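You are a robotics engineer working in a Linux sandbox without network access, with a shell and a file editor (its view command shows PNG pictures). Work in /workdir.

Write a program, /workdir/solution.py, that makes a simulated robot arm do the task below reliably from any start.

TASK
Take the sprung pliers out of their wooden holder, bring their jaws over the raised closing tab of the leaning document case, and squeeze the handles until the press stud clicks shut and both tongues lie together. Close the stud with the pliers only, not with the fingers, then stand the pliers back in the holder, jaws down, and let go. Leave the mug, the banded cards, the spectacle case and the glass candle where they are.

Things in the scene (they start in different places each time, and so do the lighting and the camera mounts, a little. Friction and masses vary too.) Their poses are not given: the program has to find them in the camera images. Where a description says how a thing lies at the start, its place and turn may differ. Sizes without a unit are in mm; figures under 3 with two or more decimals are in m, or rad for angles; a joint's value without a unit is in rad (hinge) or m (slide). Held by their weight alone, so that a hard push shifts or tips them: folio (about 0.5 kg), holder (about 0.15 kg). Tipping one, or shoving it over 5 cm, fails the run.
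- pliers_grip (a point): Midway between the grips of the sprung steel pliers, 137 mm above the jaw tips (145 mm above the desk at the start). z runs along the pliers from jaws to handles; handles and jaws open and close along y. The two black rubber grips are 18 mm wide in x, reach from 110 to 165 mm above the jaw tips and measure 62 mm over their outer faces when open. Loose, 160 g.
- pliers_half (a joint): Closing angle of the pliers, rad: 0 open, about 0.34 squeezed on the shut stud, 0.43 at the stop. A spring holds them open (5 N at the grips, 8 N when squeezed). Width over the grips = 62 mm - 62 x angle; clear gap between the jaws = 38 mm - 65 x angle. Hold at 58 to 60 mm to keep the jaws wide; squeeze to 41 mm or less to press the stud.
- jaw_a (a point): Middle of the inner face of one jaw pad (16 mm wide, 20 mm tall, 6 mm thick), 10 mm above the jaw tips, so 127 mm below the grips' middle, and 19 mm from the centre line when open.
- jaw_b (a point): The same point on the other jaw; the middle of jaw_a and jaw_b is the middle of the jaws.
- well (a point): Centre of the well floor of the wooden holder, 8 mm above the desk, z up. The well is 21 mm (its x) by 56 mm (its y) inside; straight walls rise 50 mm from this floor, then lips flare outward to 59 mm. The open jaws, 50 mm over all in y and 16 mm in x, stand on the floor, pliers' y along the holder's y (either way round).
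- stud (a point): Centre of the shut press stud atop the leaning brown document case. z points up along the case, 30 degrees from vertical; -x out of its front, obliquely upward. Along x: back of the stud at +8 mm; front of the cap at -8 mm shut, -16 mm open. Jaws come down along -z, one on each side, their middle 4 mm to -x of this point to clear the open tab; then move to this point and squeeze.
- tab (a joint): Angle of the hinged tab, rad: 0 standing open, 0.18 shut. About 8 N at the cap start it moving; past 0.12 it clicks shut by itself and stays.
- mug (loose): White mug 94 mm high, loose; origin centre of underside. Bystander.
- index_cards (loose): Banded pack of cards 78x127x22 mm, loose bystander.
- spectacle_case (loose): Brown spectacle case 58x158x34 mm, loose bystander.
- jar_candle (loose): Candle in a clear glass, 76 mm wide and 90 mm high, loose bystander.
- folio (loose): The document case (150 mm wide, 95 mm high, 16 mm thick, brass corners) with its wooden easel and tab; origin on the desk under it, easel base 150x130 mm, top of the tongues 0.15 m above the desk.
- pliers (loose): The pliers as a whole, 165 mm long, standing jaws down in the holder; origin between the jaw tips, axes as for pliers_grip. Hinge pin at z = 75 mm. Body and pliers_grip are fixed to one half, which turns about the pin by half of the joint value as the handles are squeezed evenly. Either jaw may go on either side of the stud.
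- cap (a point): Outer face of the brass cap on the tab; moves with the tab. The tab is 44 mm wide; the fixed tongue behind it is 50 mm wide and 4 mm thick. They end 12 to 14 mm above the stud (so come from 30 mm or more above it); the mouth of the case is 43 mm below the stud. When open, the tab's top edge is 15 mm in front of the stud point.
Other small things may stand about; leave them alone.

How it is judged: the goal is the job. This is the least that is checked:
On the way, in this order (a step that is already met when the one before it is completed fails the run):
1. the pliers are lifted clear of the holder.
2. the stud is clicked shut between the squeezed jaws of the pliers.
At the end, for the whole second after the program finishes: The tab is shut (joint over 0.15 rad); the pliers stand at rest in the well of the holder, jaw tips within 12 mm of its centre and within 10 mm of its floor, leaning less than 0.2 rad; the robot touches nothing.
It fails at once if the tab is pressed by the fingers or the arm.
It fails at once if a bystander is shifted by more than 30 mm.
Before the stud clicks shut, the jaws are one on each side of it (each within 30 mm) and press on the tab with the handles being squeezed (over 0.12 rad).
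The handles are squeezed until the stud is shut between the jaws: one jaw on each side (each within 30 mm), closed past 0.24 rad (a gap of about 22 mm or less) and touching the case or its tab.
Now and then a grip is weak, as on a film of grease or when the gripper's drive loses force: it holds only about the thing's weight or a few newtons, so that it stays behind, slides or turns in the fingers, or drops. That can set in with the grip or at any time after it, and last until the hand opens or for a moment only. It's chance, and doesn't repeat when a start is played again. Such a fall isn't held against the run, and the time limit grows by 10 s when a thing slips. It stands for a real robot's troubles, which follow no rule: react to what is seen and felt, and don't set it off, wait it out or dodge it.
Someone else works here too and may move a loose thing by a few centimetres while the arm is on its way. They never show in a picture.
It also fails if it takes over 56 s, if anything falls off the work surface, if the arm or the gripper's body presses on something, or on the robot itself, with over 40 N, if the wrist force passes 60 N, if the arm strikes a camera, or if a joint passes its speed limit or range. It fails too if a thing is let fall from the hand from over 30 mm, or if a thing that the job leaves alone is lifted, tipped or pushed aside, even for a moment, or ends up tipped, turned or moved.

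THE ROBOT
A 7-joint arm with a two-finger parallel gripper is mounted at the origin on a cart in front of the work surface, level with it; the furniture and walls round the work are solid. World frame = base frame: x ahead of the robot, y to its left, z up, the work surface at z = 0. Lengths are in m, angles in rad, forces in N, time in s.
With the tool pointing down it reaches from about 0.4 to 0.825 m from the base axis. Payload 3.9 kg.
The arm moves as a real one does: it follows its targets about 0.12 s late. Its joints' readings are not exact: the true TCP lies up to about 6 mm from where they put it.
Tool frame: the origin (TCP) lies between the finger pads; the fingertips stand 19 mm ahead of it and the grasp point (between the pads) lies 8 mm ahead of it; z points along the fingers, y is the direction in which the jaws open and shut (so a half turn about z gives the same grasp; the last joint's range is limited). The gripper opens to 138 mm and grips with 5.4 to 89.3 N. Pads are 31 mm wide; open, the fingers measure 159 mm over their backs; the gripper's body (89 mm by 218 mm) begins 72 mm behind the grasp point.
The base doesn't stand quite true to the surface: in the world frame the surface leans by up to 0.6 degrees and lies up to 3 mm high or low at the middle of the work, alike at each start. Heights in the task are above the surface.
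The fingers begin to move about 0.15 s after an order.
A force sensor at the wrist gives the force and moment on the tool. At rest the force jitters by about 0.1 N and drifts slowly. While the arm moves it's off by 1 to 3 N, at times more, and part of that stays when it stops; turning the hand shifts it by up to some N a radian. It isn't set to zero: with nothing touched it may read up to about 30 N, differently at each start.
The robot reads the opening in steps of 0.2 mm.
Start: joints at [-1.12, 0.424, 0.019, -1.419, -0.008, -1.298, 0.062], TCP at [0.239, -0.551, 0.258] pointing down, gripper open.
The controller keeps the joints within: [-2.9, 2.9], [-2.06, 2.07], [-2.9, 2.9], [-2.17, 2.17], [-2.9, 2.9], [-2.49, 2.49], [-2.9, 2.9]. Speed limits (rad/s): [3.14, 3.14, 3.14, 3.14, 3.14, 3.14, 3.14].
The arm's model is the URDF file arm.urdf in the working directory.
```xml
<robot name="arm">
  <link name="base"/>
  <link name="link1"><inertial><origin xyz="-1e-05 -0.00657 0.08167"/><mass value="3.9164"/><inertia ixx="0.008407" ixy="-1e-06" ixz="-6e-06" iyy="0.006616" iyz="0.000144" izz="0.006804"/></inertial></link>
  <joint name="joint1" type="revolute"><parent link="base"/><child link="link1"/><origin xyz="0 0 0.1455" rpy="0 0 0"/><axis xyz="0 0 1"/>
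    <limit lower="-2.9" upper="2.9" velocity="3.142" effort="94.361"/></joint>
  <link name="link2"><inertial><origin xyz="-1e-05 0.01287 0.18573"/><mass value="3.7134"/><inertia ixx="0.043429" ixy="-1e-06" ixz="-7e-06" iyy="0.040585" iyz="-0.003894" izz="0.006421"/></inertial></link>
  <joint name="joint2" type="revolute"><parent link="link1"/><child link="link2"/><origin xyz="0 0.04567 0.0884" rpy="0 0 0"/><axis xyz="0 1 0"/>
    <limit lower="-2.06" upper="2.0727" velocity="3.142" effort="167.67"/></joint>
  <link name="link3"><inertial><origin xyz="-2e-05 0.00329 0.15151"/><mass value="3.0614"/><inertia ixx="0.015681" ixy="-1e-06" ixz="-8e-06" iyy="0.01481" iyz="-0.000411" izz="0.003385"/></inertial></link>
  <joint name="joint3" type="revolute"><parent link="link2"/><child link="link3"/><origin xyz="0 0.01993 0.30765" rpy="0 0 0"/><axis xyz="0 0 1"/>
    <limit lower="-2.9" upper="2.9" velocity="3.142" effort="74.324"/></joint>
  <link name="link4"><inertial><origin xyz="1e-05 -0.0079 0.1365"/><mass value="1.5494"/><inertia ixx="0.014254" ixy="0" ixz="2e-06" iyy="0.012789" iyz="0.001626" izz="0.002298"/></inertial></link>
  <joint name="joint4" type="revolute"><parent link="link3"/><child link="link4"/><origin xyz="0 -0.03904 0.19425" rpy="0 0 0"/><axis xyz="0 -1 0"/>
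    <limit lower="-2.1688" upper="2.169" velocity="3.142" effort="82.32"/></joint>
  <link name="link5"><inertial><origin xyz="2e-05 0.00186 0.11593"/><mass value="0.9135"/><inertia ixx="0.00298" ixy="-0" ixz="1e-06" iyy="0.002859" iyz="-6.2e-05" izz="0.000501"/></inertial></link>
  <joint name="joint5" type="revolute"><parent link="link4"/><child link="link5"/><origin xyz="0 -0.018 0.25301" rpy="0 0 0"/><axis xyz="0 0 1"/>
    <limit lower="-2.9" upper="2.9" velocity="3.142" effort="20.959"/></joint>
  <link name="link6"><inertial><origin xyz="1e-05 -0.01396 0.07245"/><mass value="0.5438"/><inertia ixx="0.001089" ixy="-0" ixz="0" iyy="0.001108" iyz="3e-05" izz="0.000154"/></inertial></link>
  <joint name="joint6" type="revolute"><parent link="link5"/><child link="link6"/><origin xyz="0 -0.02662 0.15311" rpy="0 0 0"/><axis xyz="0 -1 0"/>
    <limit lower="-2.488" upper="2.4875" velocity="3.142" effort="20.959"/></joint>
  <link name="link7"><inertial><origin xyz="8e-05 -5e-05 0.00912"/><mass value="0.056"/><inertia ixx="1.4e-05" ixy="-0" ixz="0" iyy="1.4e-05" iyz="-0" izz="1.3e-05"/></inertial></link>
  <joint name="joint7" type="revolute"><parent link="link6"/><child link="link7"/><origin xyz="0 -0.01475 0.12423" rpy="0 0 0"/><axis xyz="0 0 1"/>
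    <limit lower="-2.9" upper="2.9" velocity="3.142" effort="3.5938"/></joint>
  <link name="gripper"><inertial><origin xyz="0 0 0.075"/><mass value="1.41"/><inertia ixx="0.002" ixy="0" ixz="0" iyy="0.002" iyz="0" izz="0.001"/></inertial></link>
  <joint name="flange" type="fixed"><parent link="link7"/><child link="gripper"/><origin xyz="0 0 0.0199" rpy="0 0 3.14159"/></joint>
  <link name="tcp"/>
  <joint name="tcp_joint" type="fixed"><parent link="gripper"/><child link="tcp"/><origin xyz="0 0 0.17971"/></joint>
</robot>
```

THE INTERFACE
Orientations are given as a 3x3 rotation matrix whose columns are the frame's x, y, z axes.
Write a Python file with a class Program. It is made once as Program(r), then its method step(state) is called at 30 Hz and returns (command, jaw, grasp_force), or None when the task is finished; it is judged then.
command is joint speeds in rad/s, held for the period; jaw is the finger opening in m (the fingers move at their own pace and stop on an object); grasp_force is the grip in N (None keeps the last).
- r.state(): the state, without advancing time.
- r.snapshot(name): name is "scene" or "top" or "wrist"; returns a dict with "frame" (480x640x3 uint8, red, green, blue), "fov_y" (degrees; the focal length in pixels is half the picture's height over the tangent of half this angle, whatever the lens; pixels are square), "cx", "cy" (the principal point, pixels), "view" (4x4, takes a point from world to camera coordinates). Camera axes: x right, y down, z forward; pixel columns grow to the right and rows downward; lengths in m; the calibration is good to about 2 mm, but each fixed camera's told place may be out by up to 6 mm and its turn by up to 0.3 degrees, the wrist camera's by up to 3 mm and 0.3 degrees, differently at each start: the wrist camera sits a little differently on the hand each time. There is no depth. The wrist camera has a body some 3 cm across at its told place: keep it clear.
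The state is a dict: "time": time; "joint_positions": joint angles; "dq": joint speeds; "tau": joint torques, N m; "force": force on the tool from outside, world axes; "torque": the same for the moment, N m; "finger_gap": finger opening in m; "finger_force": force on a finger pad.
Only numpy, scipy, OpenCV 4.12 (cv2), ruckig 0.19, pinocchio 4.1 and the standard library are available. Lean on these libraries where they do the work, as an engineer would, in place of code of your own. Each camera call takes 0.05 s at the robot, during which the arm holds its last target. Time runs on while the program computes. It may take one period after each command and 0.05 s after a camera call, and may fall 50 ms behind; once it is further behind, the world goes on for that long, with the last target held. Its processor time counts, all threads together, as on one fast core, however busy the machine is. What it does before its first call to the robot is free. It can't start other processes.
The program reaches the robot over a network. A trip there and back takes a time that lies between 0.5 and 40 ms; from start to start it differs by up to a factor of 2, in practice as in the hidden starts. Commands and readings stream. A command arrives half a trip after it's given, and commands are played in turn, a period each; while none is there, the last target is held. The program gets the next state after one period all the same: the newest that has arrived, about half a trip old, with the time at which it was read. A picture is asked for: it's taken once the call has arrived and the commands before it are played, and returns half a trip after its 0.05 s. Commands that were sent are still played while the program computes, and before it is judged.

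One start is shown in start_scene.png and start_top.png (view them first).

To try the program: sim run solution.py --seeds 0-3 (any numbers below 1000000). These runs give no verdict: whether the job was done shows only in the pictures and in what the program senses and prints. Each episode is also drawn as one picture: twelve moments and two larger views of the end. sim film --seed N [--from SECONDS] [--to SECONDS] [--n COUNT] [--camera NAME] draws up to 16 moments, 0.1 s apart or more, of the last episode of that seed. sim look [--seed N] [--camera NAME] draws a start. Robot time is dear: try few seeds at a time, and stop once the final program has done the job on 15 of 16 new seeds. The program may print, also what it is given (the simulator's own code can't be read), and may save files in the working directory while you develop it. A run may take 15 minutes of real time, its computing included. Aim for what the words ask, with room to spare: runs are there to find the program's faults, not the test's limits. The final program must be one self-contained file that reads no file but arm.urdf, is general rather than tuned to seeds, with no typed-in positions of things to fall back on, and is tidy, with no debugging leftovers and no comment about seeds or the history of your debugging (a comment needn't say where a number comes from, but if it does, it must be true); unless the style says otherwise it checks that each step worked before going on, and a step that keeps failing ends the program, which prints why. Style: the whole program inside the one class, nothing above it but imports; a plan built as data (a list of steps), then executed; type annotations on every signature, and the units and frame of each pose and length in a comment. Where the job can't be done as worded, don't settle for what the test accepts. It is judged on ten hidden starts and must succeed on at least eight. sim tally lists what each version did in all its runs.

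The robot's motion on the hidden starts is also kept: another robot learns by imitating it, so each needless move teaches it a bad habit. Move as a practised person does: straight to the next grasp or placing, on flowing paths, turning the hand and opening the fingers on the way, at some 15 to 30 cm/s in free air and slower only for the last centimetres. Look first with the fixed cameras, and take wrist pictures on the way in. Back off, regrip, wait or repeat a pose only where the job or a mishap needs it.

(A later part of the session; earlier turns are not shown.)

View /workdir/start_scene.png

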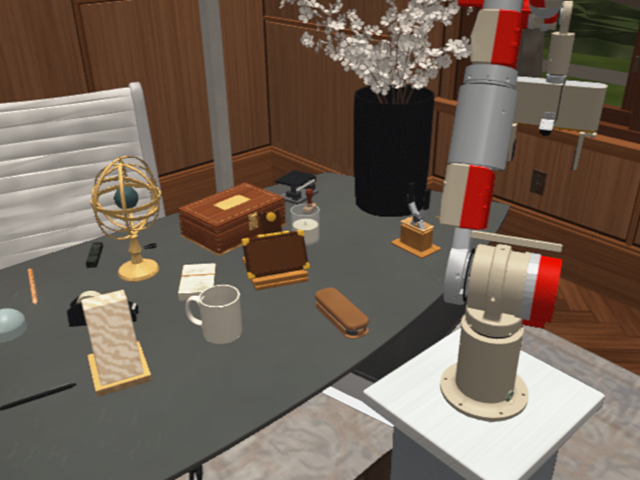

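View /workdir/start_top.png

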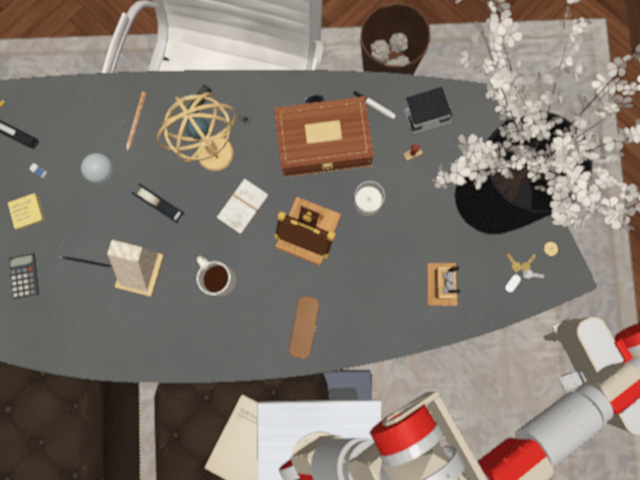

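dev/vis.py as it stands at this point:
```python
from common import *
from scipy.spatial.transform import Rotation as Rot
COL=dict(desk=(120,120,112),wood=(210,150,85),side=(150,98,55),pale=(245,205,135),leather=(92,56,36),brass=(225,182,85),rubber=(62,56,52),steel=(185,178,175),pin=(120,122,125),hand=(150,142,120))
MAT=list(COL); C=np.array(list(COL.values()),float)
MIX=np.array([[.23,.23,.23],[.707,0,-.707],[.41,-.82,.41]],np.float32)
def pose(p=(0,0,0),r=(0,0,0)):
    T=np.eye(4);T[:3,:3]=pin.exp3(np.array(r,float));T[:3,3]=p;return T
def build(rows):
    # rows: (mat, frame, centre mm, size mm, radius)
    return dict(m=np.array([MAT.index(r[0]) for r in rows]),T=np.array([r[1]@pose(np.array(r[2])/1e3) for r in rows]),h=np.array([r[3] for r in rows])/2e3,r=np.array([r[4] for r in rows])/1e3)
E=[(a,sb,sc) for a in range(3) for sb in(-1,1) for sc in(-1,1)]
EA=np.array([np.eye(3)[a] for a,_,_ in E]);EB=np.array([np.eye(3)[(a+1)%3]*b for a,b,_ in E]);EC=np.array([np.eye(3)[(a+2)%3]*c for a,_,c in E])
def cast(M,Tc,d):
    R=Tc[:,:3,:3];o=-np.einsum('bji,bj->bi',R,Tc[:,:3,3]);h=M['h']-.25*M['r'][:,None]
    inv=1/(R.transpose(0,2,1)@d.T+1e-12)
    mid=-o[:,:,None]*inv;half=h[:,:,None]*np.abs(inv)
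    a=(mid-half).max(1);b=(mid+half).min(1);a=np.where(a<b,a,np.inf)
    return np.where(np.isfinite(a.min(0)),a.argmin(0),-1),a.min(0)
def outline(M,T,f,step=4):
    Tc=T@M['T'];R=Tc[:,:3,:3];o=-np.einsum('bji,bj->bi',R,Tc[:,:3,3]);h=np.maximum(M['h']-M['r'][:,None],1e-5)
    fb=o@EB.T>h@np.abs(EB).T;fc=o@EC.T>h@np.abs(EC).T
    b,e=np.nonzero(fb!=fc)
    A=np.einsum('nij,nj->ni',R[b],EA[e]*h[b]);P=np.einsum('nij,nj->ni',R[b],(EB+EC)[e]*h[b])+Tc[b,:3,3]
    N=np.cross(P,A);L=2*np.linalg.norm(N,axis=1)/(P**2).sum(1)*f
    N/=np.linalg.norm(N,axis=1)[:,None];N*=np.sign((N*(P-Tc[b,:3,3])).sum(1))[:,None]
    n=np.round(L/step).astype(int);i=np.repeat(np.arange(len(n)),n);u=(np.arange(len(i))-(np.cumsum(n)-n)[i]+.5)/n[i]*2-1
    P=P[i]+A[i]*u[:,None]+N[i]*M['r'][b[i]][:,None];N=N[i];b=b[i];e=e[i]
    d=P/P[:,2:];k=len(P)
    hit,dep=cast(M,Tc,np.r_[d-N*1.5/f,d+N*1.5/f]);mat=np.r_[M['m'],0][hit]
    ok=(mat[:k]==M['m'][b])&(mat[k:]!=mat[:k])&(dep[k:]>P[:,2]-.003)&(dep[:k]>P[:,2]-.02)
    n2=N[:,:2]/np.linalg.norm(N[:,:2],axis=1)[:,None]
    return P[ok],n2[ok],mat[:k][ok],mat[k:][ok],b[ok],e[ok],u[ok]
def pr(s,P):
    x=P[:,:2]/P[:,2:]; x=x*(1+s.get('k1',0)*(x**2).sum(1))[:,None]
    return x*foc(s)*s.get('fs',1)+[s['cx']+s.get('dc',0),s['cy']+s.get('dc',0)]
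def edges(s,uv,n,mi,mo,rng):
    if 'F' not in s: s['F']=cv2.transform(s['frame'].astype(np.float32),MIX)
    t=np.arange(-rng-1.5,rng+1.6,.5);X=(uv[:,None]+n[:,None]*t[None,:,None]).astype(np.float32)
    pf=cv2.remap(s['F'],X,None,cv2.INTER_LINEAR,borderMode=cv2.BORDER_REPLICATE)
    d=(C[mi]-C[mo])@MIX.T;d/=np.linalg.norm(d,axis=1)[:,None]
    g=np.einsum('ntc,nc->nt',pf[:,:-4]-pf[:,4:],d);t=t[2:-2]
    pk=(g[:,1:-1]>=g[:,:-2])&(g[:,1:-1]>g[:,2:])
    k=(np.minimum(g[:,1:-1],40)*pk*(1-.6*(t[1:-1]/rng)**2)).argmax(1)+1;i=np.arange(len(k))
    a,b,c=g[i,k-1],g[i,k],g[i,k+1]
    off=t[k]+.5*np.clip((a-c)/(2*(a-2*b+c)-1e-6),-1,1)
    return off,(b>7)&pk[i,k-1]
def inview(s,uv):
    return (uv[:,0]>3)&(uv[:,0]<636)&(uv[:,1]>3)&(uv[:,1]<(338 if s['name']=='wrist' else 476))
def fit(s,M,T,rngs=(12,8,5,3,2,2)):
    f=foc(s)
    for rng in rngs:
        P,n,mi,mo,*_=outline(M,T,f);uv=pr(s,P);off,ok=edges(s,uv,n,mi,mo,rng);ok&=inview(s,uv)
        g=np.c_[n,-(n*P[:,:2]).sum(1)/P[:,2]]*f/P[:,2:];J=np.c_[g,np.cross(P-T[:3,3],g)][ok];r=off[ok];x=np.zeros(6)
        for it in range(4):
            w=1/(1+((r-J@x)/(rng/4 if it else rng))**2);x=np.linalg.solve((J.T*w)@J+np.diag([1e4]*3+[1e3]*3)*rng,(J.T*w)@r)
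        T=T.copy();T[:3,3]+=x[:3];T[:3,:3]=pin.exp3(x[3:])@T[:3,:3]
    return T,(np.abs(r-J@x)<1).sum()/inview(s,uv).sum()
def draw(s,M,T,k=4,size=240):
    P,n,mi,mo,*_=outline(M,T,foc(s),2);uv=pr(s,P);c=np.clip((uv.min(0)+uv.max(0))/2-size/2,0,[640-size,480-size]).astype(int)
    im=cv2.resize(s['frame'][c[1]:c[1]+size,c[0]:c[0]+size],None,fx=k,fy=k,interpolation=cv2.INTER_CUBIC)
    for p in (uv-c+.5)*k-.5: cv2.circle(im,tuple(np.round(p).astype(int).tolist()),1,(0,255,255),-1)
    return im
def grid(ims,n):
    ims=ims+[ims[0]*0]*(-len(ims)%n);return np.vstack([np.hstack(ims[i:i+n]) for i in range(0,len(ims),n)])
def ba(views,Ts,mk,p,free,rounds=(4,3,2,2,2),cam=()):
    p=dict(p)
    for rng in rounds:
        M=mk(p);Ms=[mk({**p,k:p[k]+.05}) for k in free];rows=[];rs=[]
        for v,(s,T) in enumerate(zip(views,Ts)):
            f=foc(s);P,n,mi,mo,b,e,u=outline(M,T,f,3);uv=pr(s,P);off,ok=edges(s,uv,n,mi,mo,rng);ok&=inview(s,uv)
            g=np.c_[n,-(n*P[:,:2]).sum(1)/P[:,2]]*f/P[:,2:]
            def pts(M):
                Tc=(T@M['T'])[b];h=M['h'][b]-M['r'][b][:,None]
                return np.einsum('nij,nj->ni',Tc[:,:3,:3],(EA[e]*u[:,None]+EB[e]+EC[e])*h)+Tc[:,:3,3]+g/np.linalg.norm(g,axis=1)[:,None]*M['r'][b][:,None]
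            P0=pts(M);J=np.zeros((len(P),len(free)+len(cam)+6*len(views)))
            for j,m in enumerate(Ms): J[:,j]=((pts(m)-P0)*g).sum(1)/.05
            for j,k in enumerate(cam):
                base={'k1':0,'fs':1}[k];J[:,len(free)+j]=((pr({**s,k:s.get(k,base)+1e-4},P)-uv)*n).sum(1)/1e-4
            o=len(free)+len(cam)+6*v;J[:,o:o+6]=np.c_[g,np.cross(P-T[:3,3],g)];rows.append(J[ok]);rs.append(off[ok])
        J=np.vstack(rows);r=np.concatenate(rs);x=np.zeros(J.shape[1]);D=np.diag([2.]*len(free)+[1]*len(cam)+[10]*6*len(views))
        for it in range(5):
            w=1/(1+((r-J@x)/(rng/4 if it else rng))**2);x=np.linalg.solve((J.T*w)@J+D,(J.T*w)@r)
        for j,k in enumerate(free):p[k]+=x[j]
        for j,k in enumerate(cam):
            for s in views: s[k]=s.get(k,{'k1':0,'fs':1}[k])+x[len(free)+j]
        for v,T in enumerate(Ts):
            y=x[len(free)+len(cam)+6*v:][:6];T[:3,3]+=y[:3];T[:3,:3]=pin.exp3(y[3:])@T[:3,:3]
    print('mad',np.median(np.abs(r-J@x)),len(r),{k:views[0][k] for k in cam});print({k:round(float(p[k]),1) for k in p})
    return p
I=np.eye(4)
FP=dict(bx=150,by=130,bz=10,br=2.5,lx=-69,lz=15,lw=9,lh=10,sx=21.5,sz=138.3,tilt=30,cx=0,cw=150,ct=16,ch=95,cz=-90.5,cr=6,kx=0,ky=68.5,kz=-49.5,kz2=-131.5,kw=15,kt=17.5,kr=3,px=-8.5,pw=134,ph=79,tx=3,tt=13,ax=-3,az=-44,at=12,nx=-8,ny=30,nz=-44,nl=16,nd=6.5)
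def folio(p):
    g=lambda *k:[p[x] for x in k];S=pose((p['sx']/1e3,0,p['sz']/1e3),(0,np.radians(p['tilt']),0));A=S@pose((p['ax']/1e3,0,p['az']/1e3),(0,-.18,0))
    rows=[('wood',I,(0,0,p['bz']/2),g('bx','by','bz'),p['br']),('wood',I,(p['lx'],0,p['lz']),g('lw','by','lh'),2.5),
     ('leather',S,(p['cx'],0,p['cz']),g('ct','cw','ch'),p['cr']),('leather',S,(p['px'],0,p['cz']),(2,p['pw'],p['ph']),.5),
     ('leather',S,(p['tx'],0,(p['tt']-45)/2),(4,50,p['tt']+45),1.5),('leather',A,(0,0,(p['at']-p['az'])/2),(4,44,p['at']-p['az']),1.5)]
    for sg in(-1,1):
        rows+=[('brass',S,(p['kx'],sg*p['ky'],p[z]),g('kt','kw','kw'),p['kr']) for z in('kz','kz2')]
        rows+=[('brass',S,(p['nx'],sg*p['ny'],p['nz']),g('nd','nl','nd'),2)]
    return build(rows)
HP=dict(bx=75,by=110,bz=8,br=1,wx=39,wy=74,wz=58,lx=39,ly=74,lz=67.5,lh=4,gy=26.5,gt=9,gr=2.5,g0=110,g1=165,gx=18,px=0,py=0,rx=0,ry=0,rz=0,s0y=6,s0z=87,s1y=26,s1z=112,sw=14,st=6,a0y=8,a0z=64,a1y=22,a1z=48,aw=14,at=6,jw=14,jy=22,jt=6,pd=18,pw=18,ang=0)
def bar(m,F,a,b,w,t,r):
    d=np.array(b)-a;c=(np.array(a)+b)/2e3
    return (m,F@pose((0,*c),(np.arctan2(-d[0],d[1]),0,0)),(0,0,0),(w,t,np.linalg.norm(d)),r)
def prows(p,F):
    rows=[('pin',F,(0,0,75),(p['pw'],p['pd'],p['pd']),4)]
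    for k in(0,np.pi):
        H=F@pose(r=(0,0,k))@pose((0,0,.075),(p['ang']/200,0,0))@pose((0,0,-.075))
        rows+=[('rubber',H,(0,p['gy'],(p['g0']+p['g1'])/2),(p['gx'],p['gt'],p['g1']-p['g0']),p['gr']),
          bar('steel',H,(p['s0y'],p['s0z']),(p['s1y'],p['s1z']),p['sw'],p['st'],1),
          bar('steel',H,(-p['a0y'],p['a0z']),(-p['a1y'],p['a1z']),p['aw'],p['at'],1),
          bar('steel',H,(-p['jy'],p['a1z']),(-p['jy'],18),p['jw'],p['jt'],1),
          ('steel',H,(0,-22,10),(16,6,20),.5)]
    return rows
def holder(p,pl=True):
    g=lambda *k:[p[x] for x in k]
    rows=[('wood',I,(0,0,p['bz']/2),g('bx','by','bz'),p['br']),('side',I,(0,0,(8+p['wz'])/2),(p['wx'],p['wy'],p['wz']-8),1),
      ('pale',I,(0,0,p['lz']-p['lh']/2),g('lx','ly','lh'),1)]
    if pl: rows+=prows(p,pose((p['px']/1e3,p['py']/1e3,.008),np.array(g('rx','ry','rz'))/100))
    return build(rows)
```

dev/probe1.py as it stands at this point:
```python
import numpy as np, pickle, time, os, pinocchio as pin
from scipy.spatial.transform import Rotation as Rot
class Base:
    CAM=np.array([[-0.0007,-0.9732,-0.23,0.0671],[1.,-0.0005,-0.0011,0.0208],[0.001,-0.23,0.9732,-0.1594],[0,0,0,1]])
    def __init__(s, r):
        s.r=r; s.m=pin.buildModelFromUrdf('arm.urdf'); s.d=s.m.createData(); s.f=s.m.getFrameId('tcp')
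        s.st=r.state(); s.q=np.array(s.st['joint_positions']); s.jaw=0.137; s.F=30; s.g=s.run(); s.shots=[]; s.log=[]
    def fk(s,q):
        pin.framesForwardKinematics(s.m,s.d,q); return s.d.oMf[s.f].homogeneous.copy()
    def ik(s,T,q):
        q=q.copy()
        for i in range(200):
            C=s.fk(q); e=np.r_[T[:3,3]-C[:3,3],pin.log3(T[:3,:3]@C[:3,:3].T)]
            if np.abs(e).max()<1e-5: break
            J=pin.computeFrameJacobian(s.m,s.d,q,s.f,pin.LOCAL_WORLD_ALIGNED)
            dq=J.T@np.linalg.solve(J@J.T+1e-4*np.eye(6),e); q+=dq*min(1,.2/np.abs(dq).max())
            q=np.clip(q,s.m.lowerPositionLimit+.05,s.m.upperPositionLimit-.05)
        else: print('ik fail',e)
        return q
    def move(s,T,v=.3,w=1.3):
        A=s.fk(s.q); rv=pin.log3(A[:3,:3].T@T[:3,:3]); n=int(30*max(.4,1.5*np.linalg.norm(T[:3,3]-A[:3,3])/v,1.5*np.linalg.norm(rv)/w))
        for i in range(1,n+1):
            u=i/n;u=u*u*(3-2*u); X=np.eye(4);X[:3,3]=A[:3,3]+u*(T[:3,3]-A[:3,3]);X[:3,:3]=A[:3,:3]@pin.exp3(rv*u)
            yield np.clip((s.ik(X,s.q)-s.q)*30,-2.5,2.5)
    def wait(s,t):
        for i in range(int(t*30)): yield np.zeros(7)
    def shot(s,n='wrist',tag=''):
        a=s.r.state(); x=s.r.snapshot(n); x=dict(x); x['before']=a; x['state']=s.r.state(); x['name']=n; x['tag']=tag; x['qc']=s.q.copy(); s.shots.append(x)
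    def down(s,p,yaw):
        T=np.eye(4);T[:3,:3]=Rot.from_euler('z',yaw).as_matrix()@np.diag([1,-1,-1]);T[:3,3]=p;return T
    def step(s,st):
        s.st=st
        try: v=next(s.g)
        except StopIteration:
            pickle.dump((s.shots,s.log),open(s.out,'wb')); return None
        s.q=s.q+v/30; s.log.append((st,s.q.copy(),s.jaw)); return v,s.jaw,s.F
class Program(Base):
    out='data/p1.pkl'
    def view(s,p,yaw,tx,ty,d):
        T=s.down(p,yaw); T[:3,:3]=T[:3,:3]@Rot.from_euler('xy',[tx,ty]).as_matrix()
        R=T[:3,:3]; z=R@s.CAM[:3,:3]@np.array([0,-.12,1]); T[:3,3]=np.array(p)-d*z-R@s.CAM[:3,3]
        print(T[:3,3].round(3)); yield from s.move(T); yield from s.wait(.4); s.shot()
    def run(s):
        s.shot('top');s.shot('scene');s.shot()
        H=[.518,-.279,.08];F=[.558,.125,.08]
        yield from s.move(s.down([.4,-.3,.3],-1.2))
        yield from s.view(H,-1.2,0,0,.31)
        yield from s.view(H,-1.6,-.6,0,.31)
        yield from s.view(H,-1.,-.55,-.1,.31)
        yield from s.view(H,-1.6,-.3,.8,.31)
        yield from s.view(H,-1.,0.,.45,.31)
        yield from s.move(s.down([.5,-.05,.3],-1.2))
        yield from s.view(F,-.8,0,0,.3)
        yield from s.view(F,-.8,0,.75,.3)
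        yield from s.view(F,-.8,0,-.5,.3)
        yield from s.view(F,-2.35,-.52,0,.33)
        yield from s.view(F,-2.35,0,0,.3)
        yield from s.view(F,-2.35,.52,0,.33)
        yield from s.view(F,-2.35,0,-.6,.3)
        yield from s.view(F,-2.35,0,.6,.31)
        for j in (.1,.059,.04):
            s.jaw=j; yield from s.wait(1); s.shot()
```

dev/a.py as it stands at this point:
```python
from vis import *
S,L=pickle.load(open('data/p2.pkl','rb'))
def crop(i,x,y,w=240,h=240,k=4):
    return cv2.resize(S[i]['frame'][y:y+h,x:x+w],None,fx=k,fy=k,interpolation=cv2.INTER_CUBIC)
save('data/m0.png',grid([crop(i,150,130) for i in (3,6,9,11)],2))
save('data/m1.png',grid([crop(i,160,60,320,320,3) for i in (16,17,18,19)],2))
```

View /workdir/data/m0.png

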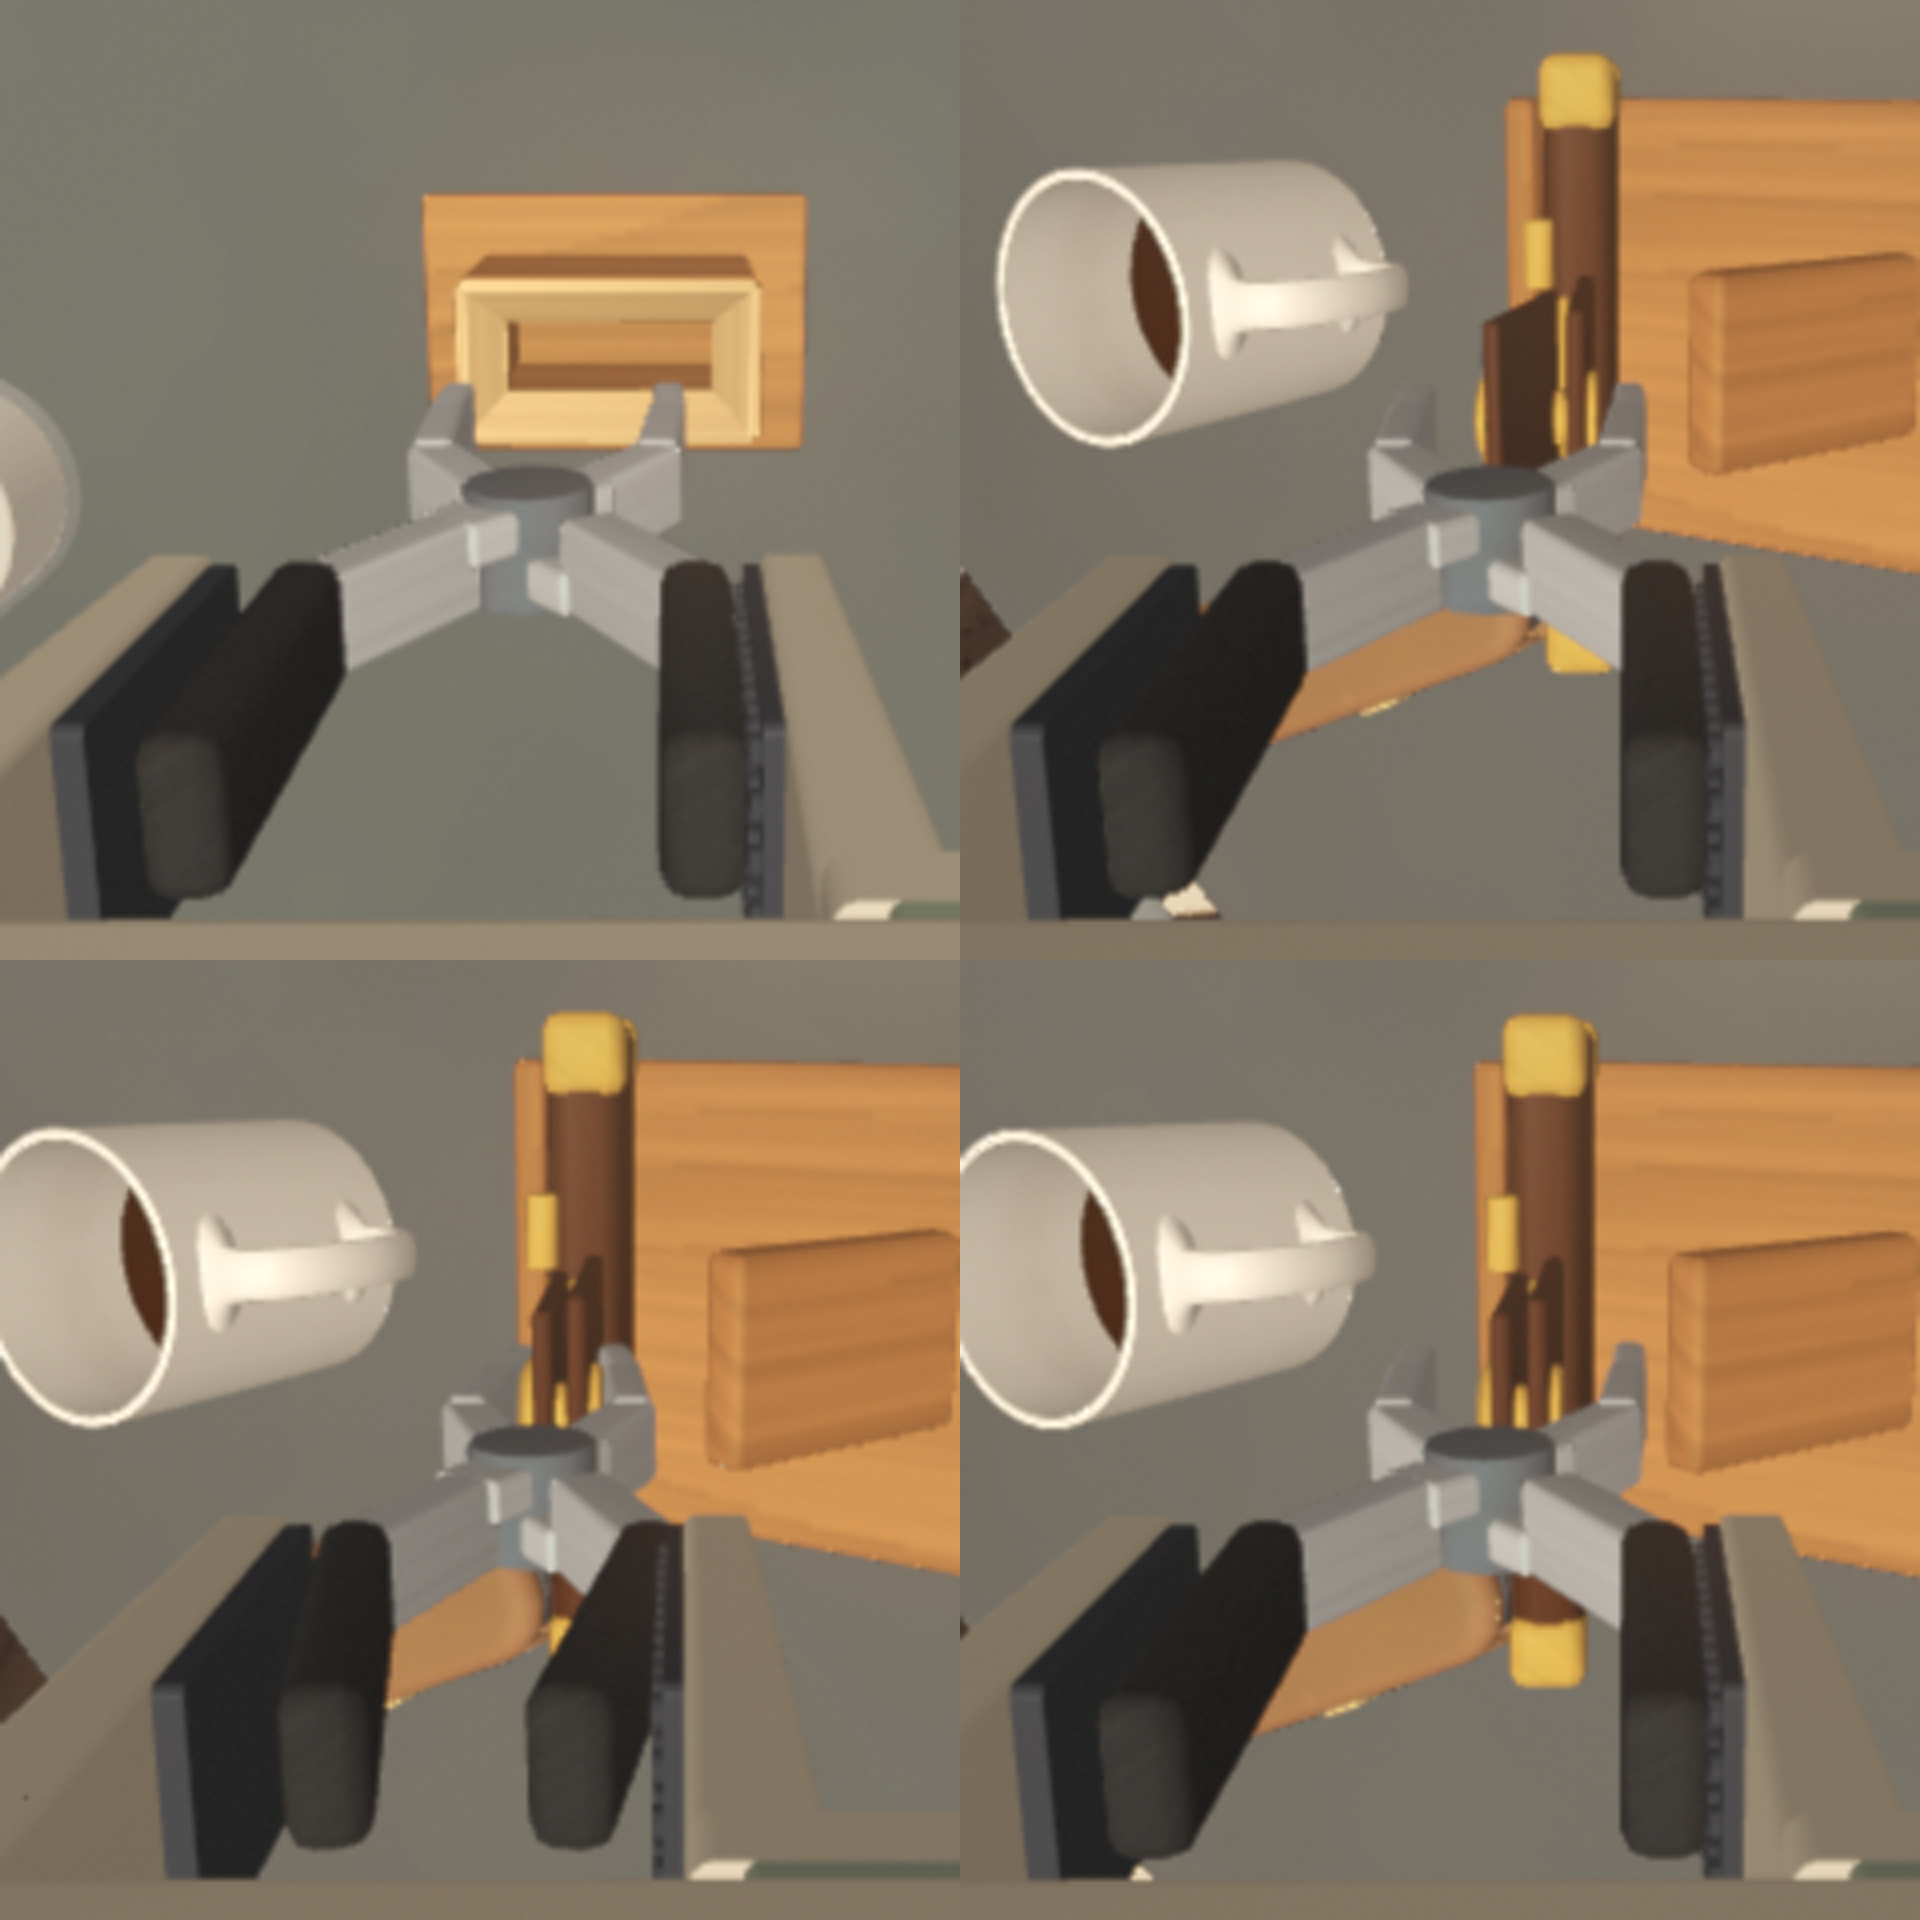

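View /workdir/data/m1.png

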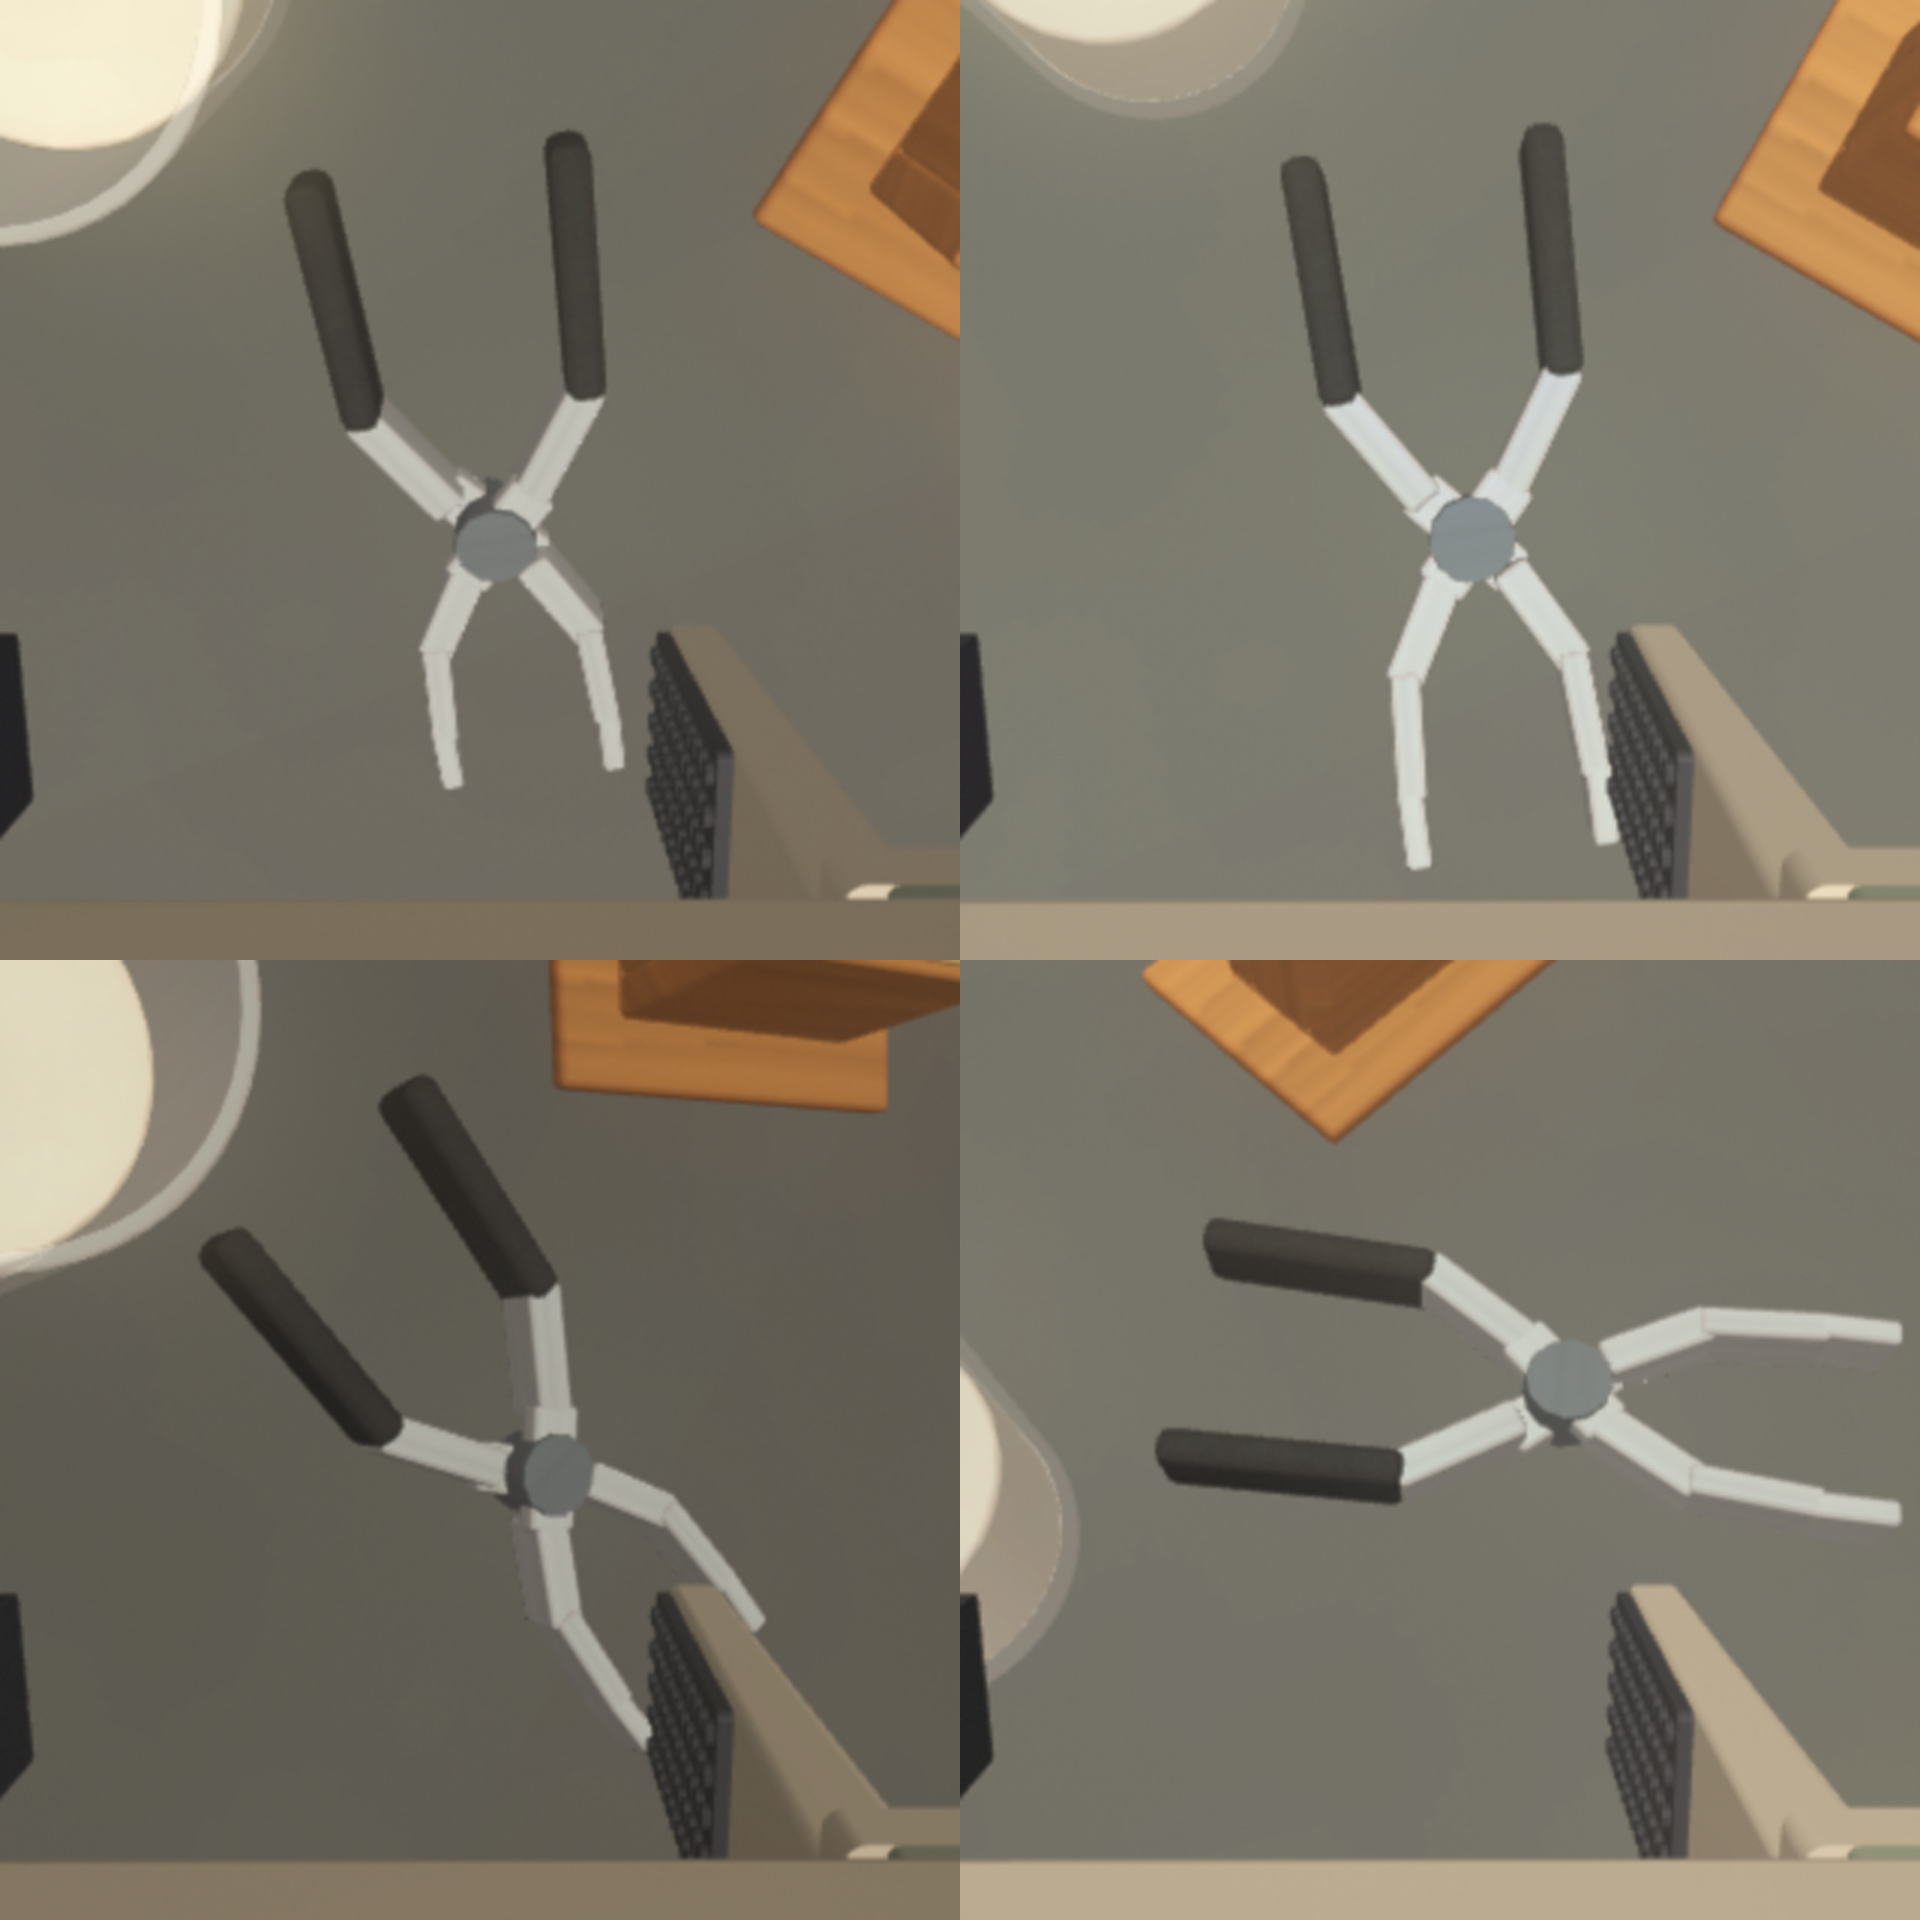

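```bash
cd /workdir; python3 - <<'E'
s=open('dev/vis.py').read()
s=s.replace("M=mk(p);Ms=[mk({**p,k:p[k]+.05}) for k in free];rows=[];rs=[]","rows=[];rs=[]")
s=s.replace("            f=foc(s);P,n,mi,mo,b,e,u=outline(M,T,f,3)","            m_=s.get('mk',mk);M=m_(p);Ms=[m_({**p,k:p[k]+.05}) for k in free]\n            f=foc(s);P,n,mi,mo,b,e,u=outline(M,T,f,3)")
s=s.replace("pin=(120,122,125)","pin=(95,98,102)").replace("(338 if","(354 if")
s+='''
def prows(p,F,ang=0):
    rows=[('pin',F@pose((0,0,.075),(k*np.pi/4,0,0)),(0,0,0),(p['pw'],p['pd'],p['pd']*.414),.2) for k in range(4)]
    for k in(0,np.pi):
        H=F@pose(r=(0,0,k))@pose((0,0,.075),(ang/2,0,0))@pose((0,0,-.075))
        rows+=[('rubber',H,(0,p['gy'],(p['g0']+p['g1'])/2),(p['gx'],p['gt'],p['g1']-p['g0']),p['gr']),
          bar('steel',H,(p['s0y'],p['s0z']),(p['s1y'],p['s1z']),p['sw'],p['st'],1),
          bar('steel',H,(-p['a0y'],p['a0z']),(-p['a1y'],p['a1z']),p['aw'],p['at'],1),
          ('steel',H,(0,-p['jy'],p['jz']/2),(p['jw'],p['jt'],p['jz']),1)]
    return rows
def hrows(p,F,gap):
    rows=[]
    for k in(0,np.pi):
        H=F@pose(r=(0,0,k))@pose((0,gap/2,0))
        rows+=[('rubber',H,(0,(p['pt']+p['pi'])/2,(p['p0']+p['p1'])/2),(p['hw'],p['pt']-p['pi'],p['p1']-p['p0']),.5),
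               ('hand',H,(0,p['pt']+p['ft']/2,(p['f1']-64)/2),(p['fw'],p['ft'],p['f1']+64),.5)]
    return rows
HP.update(s0y=6,s0z=84,s1y=26,s1z=111,sw=14,st=9,a0y=7,a0z=66,a1y=22,a1z=43,aw=14,at=9,jw=15,jy=22,jt=6,jz=44,pd=20,pw=20,gy=26,gt=10,gr=3,pt=4,pi=0,p0=-26,p1=19,hw=31,ft=6,f1=19,fw=33,hx=0,hy=0,hz=0,hrx=0,hry=0,hrz=0,bx=75,by=110,wx=41,wy=76,lx=41,ly=76,lz=68,lh=3)
'''
open('dev/vis.py','w').write(s)
E
cat > dev/a.py <<'E'
from vis import *
S1,_=pickle.load(open('data/p1.pkl','rb'));S,L=pickle.load(open('data/p2.pkl','rb'))
CAM=np.linalg.inv(fk(S1[2]['state']['joint_positions']))@np.linalg.inv(S1[2]['view'])
p=HP
V=[S1[3],S1[8],S1[16],S1[17],S1[18],S[0],S[16],S[19]];Ts=[]
for s in V:
    s['mk']=lambda p,g=s['state']['finger_gap']:build(hrows(p,I,g))
    T=np.linalg.inv(CAM);Ts.append(T)
import vis
V=[dict(s) for s in V]
p=ba(V,Ts,None,p,'pt p0 p1 ft fw'.split(),rounds=(10,8,6,4,3,2,2))
for T in Ts: X=CAM@T;print(X[:3,3]*1e3,np.degrees(pin.log3(X[:3,:3])))
save('data/m0.png',grid([draw(s,s['mk'](p),T,2,460) for s,T in list(zip(V,Ts))[1:5]],2)[:,:])
E
python3 dev/a.py
```

View /workdir/data/m0.png

```text
mad 0.2986175059212095 1278 {}
{'bx': 75.0, 'by': 110.0, 'bz': 8.0, 'br': 1.0, 'wx': 41.0, 'wy': 76.0, 'wz': 58.0, 'lx': 41.0, 'ly': 76.0, 'lz': 68.0, 'lh': 3.0, 'gy': 26.0, 'gt': 10.0, 'gr': 3.0, 'g0': 110.0, 'g1': 165.0, 'gx': 18.0, 'px': 0.0, 'py': 0.0, 'rx': 0.0, 'ry': 0.0, 'rz': 0.0, 's0y': 6.0, 's0z': 84.0, 's1y': 26.0, 's1z': 111.0, 'sw': 14.0, 'st': 9.0, 'a0y': 7.0, 'a0z': 66.0, 'a1y': 22.0, 'a1z': 43.0, 'aw': 14.0, 'at': 9.0, 'jw': 15.0, 'jy': 22.0, 'jt': 6.0, 'pd': 20.0, 'pw': 20.0, 'ang': 0.0, 'jz': 44.0, 'pt': 1.0, 'pi': 0.0, 'p0': -29.6, 'p1': 20.3, 'hw': 31.0, 'ft': 8.3, 'f1': 19.0, 'fw': 31.0, 'hx': 0.0, 'hy': 0.0, 'hz': 0.0, 'hrx': 0.0, 'hry': 0.0, 'hrz': 0.0}
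[-1.3353 -1.124  -2.226 ] [ 1.9641 -0.1246  0.9301]
[-1.5147 -1.1843 -2.3925] [ 1.5658 -0.601   0.7253]
[-1.2274 -1.5991 -2.8208] [ 1.3315 -1.1898  0.9653]
[-0.7068 -1.9884 -2.7133] [ 1.253  -2.341   0.8663]
[-0.1518 -1.8005 -3.8434] [ 1.3469 -3.0121  0.8844]
[-1.1242 -1.6746 -2.7417] [ 1.5186 -0.9923  0.9045]
[-1.2402 -1.5984 -2.5696] [ 1.5365 -0.7323  0.7724]
[-1.0715 -1.6359 -2.7139] [ 1.2454 -1.2686  1.0068]
```

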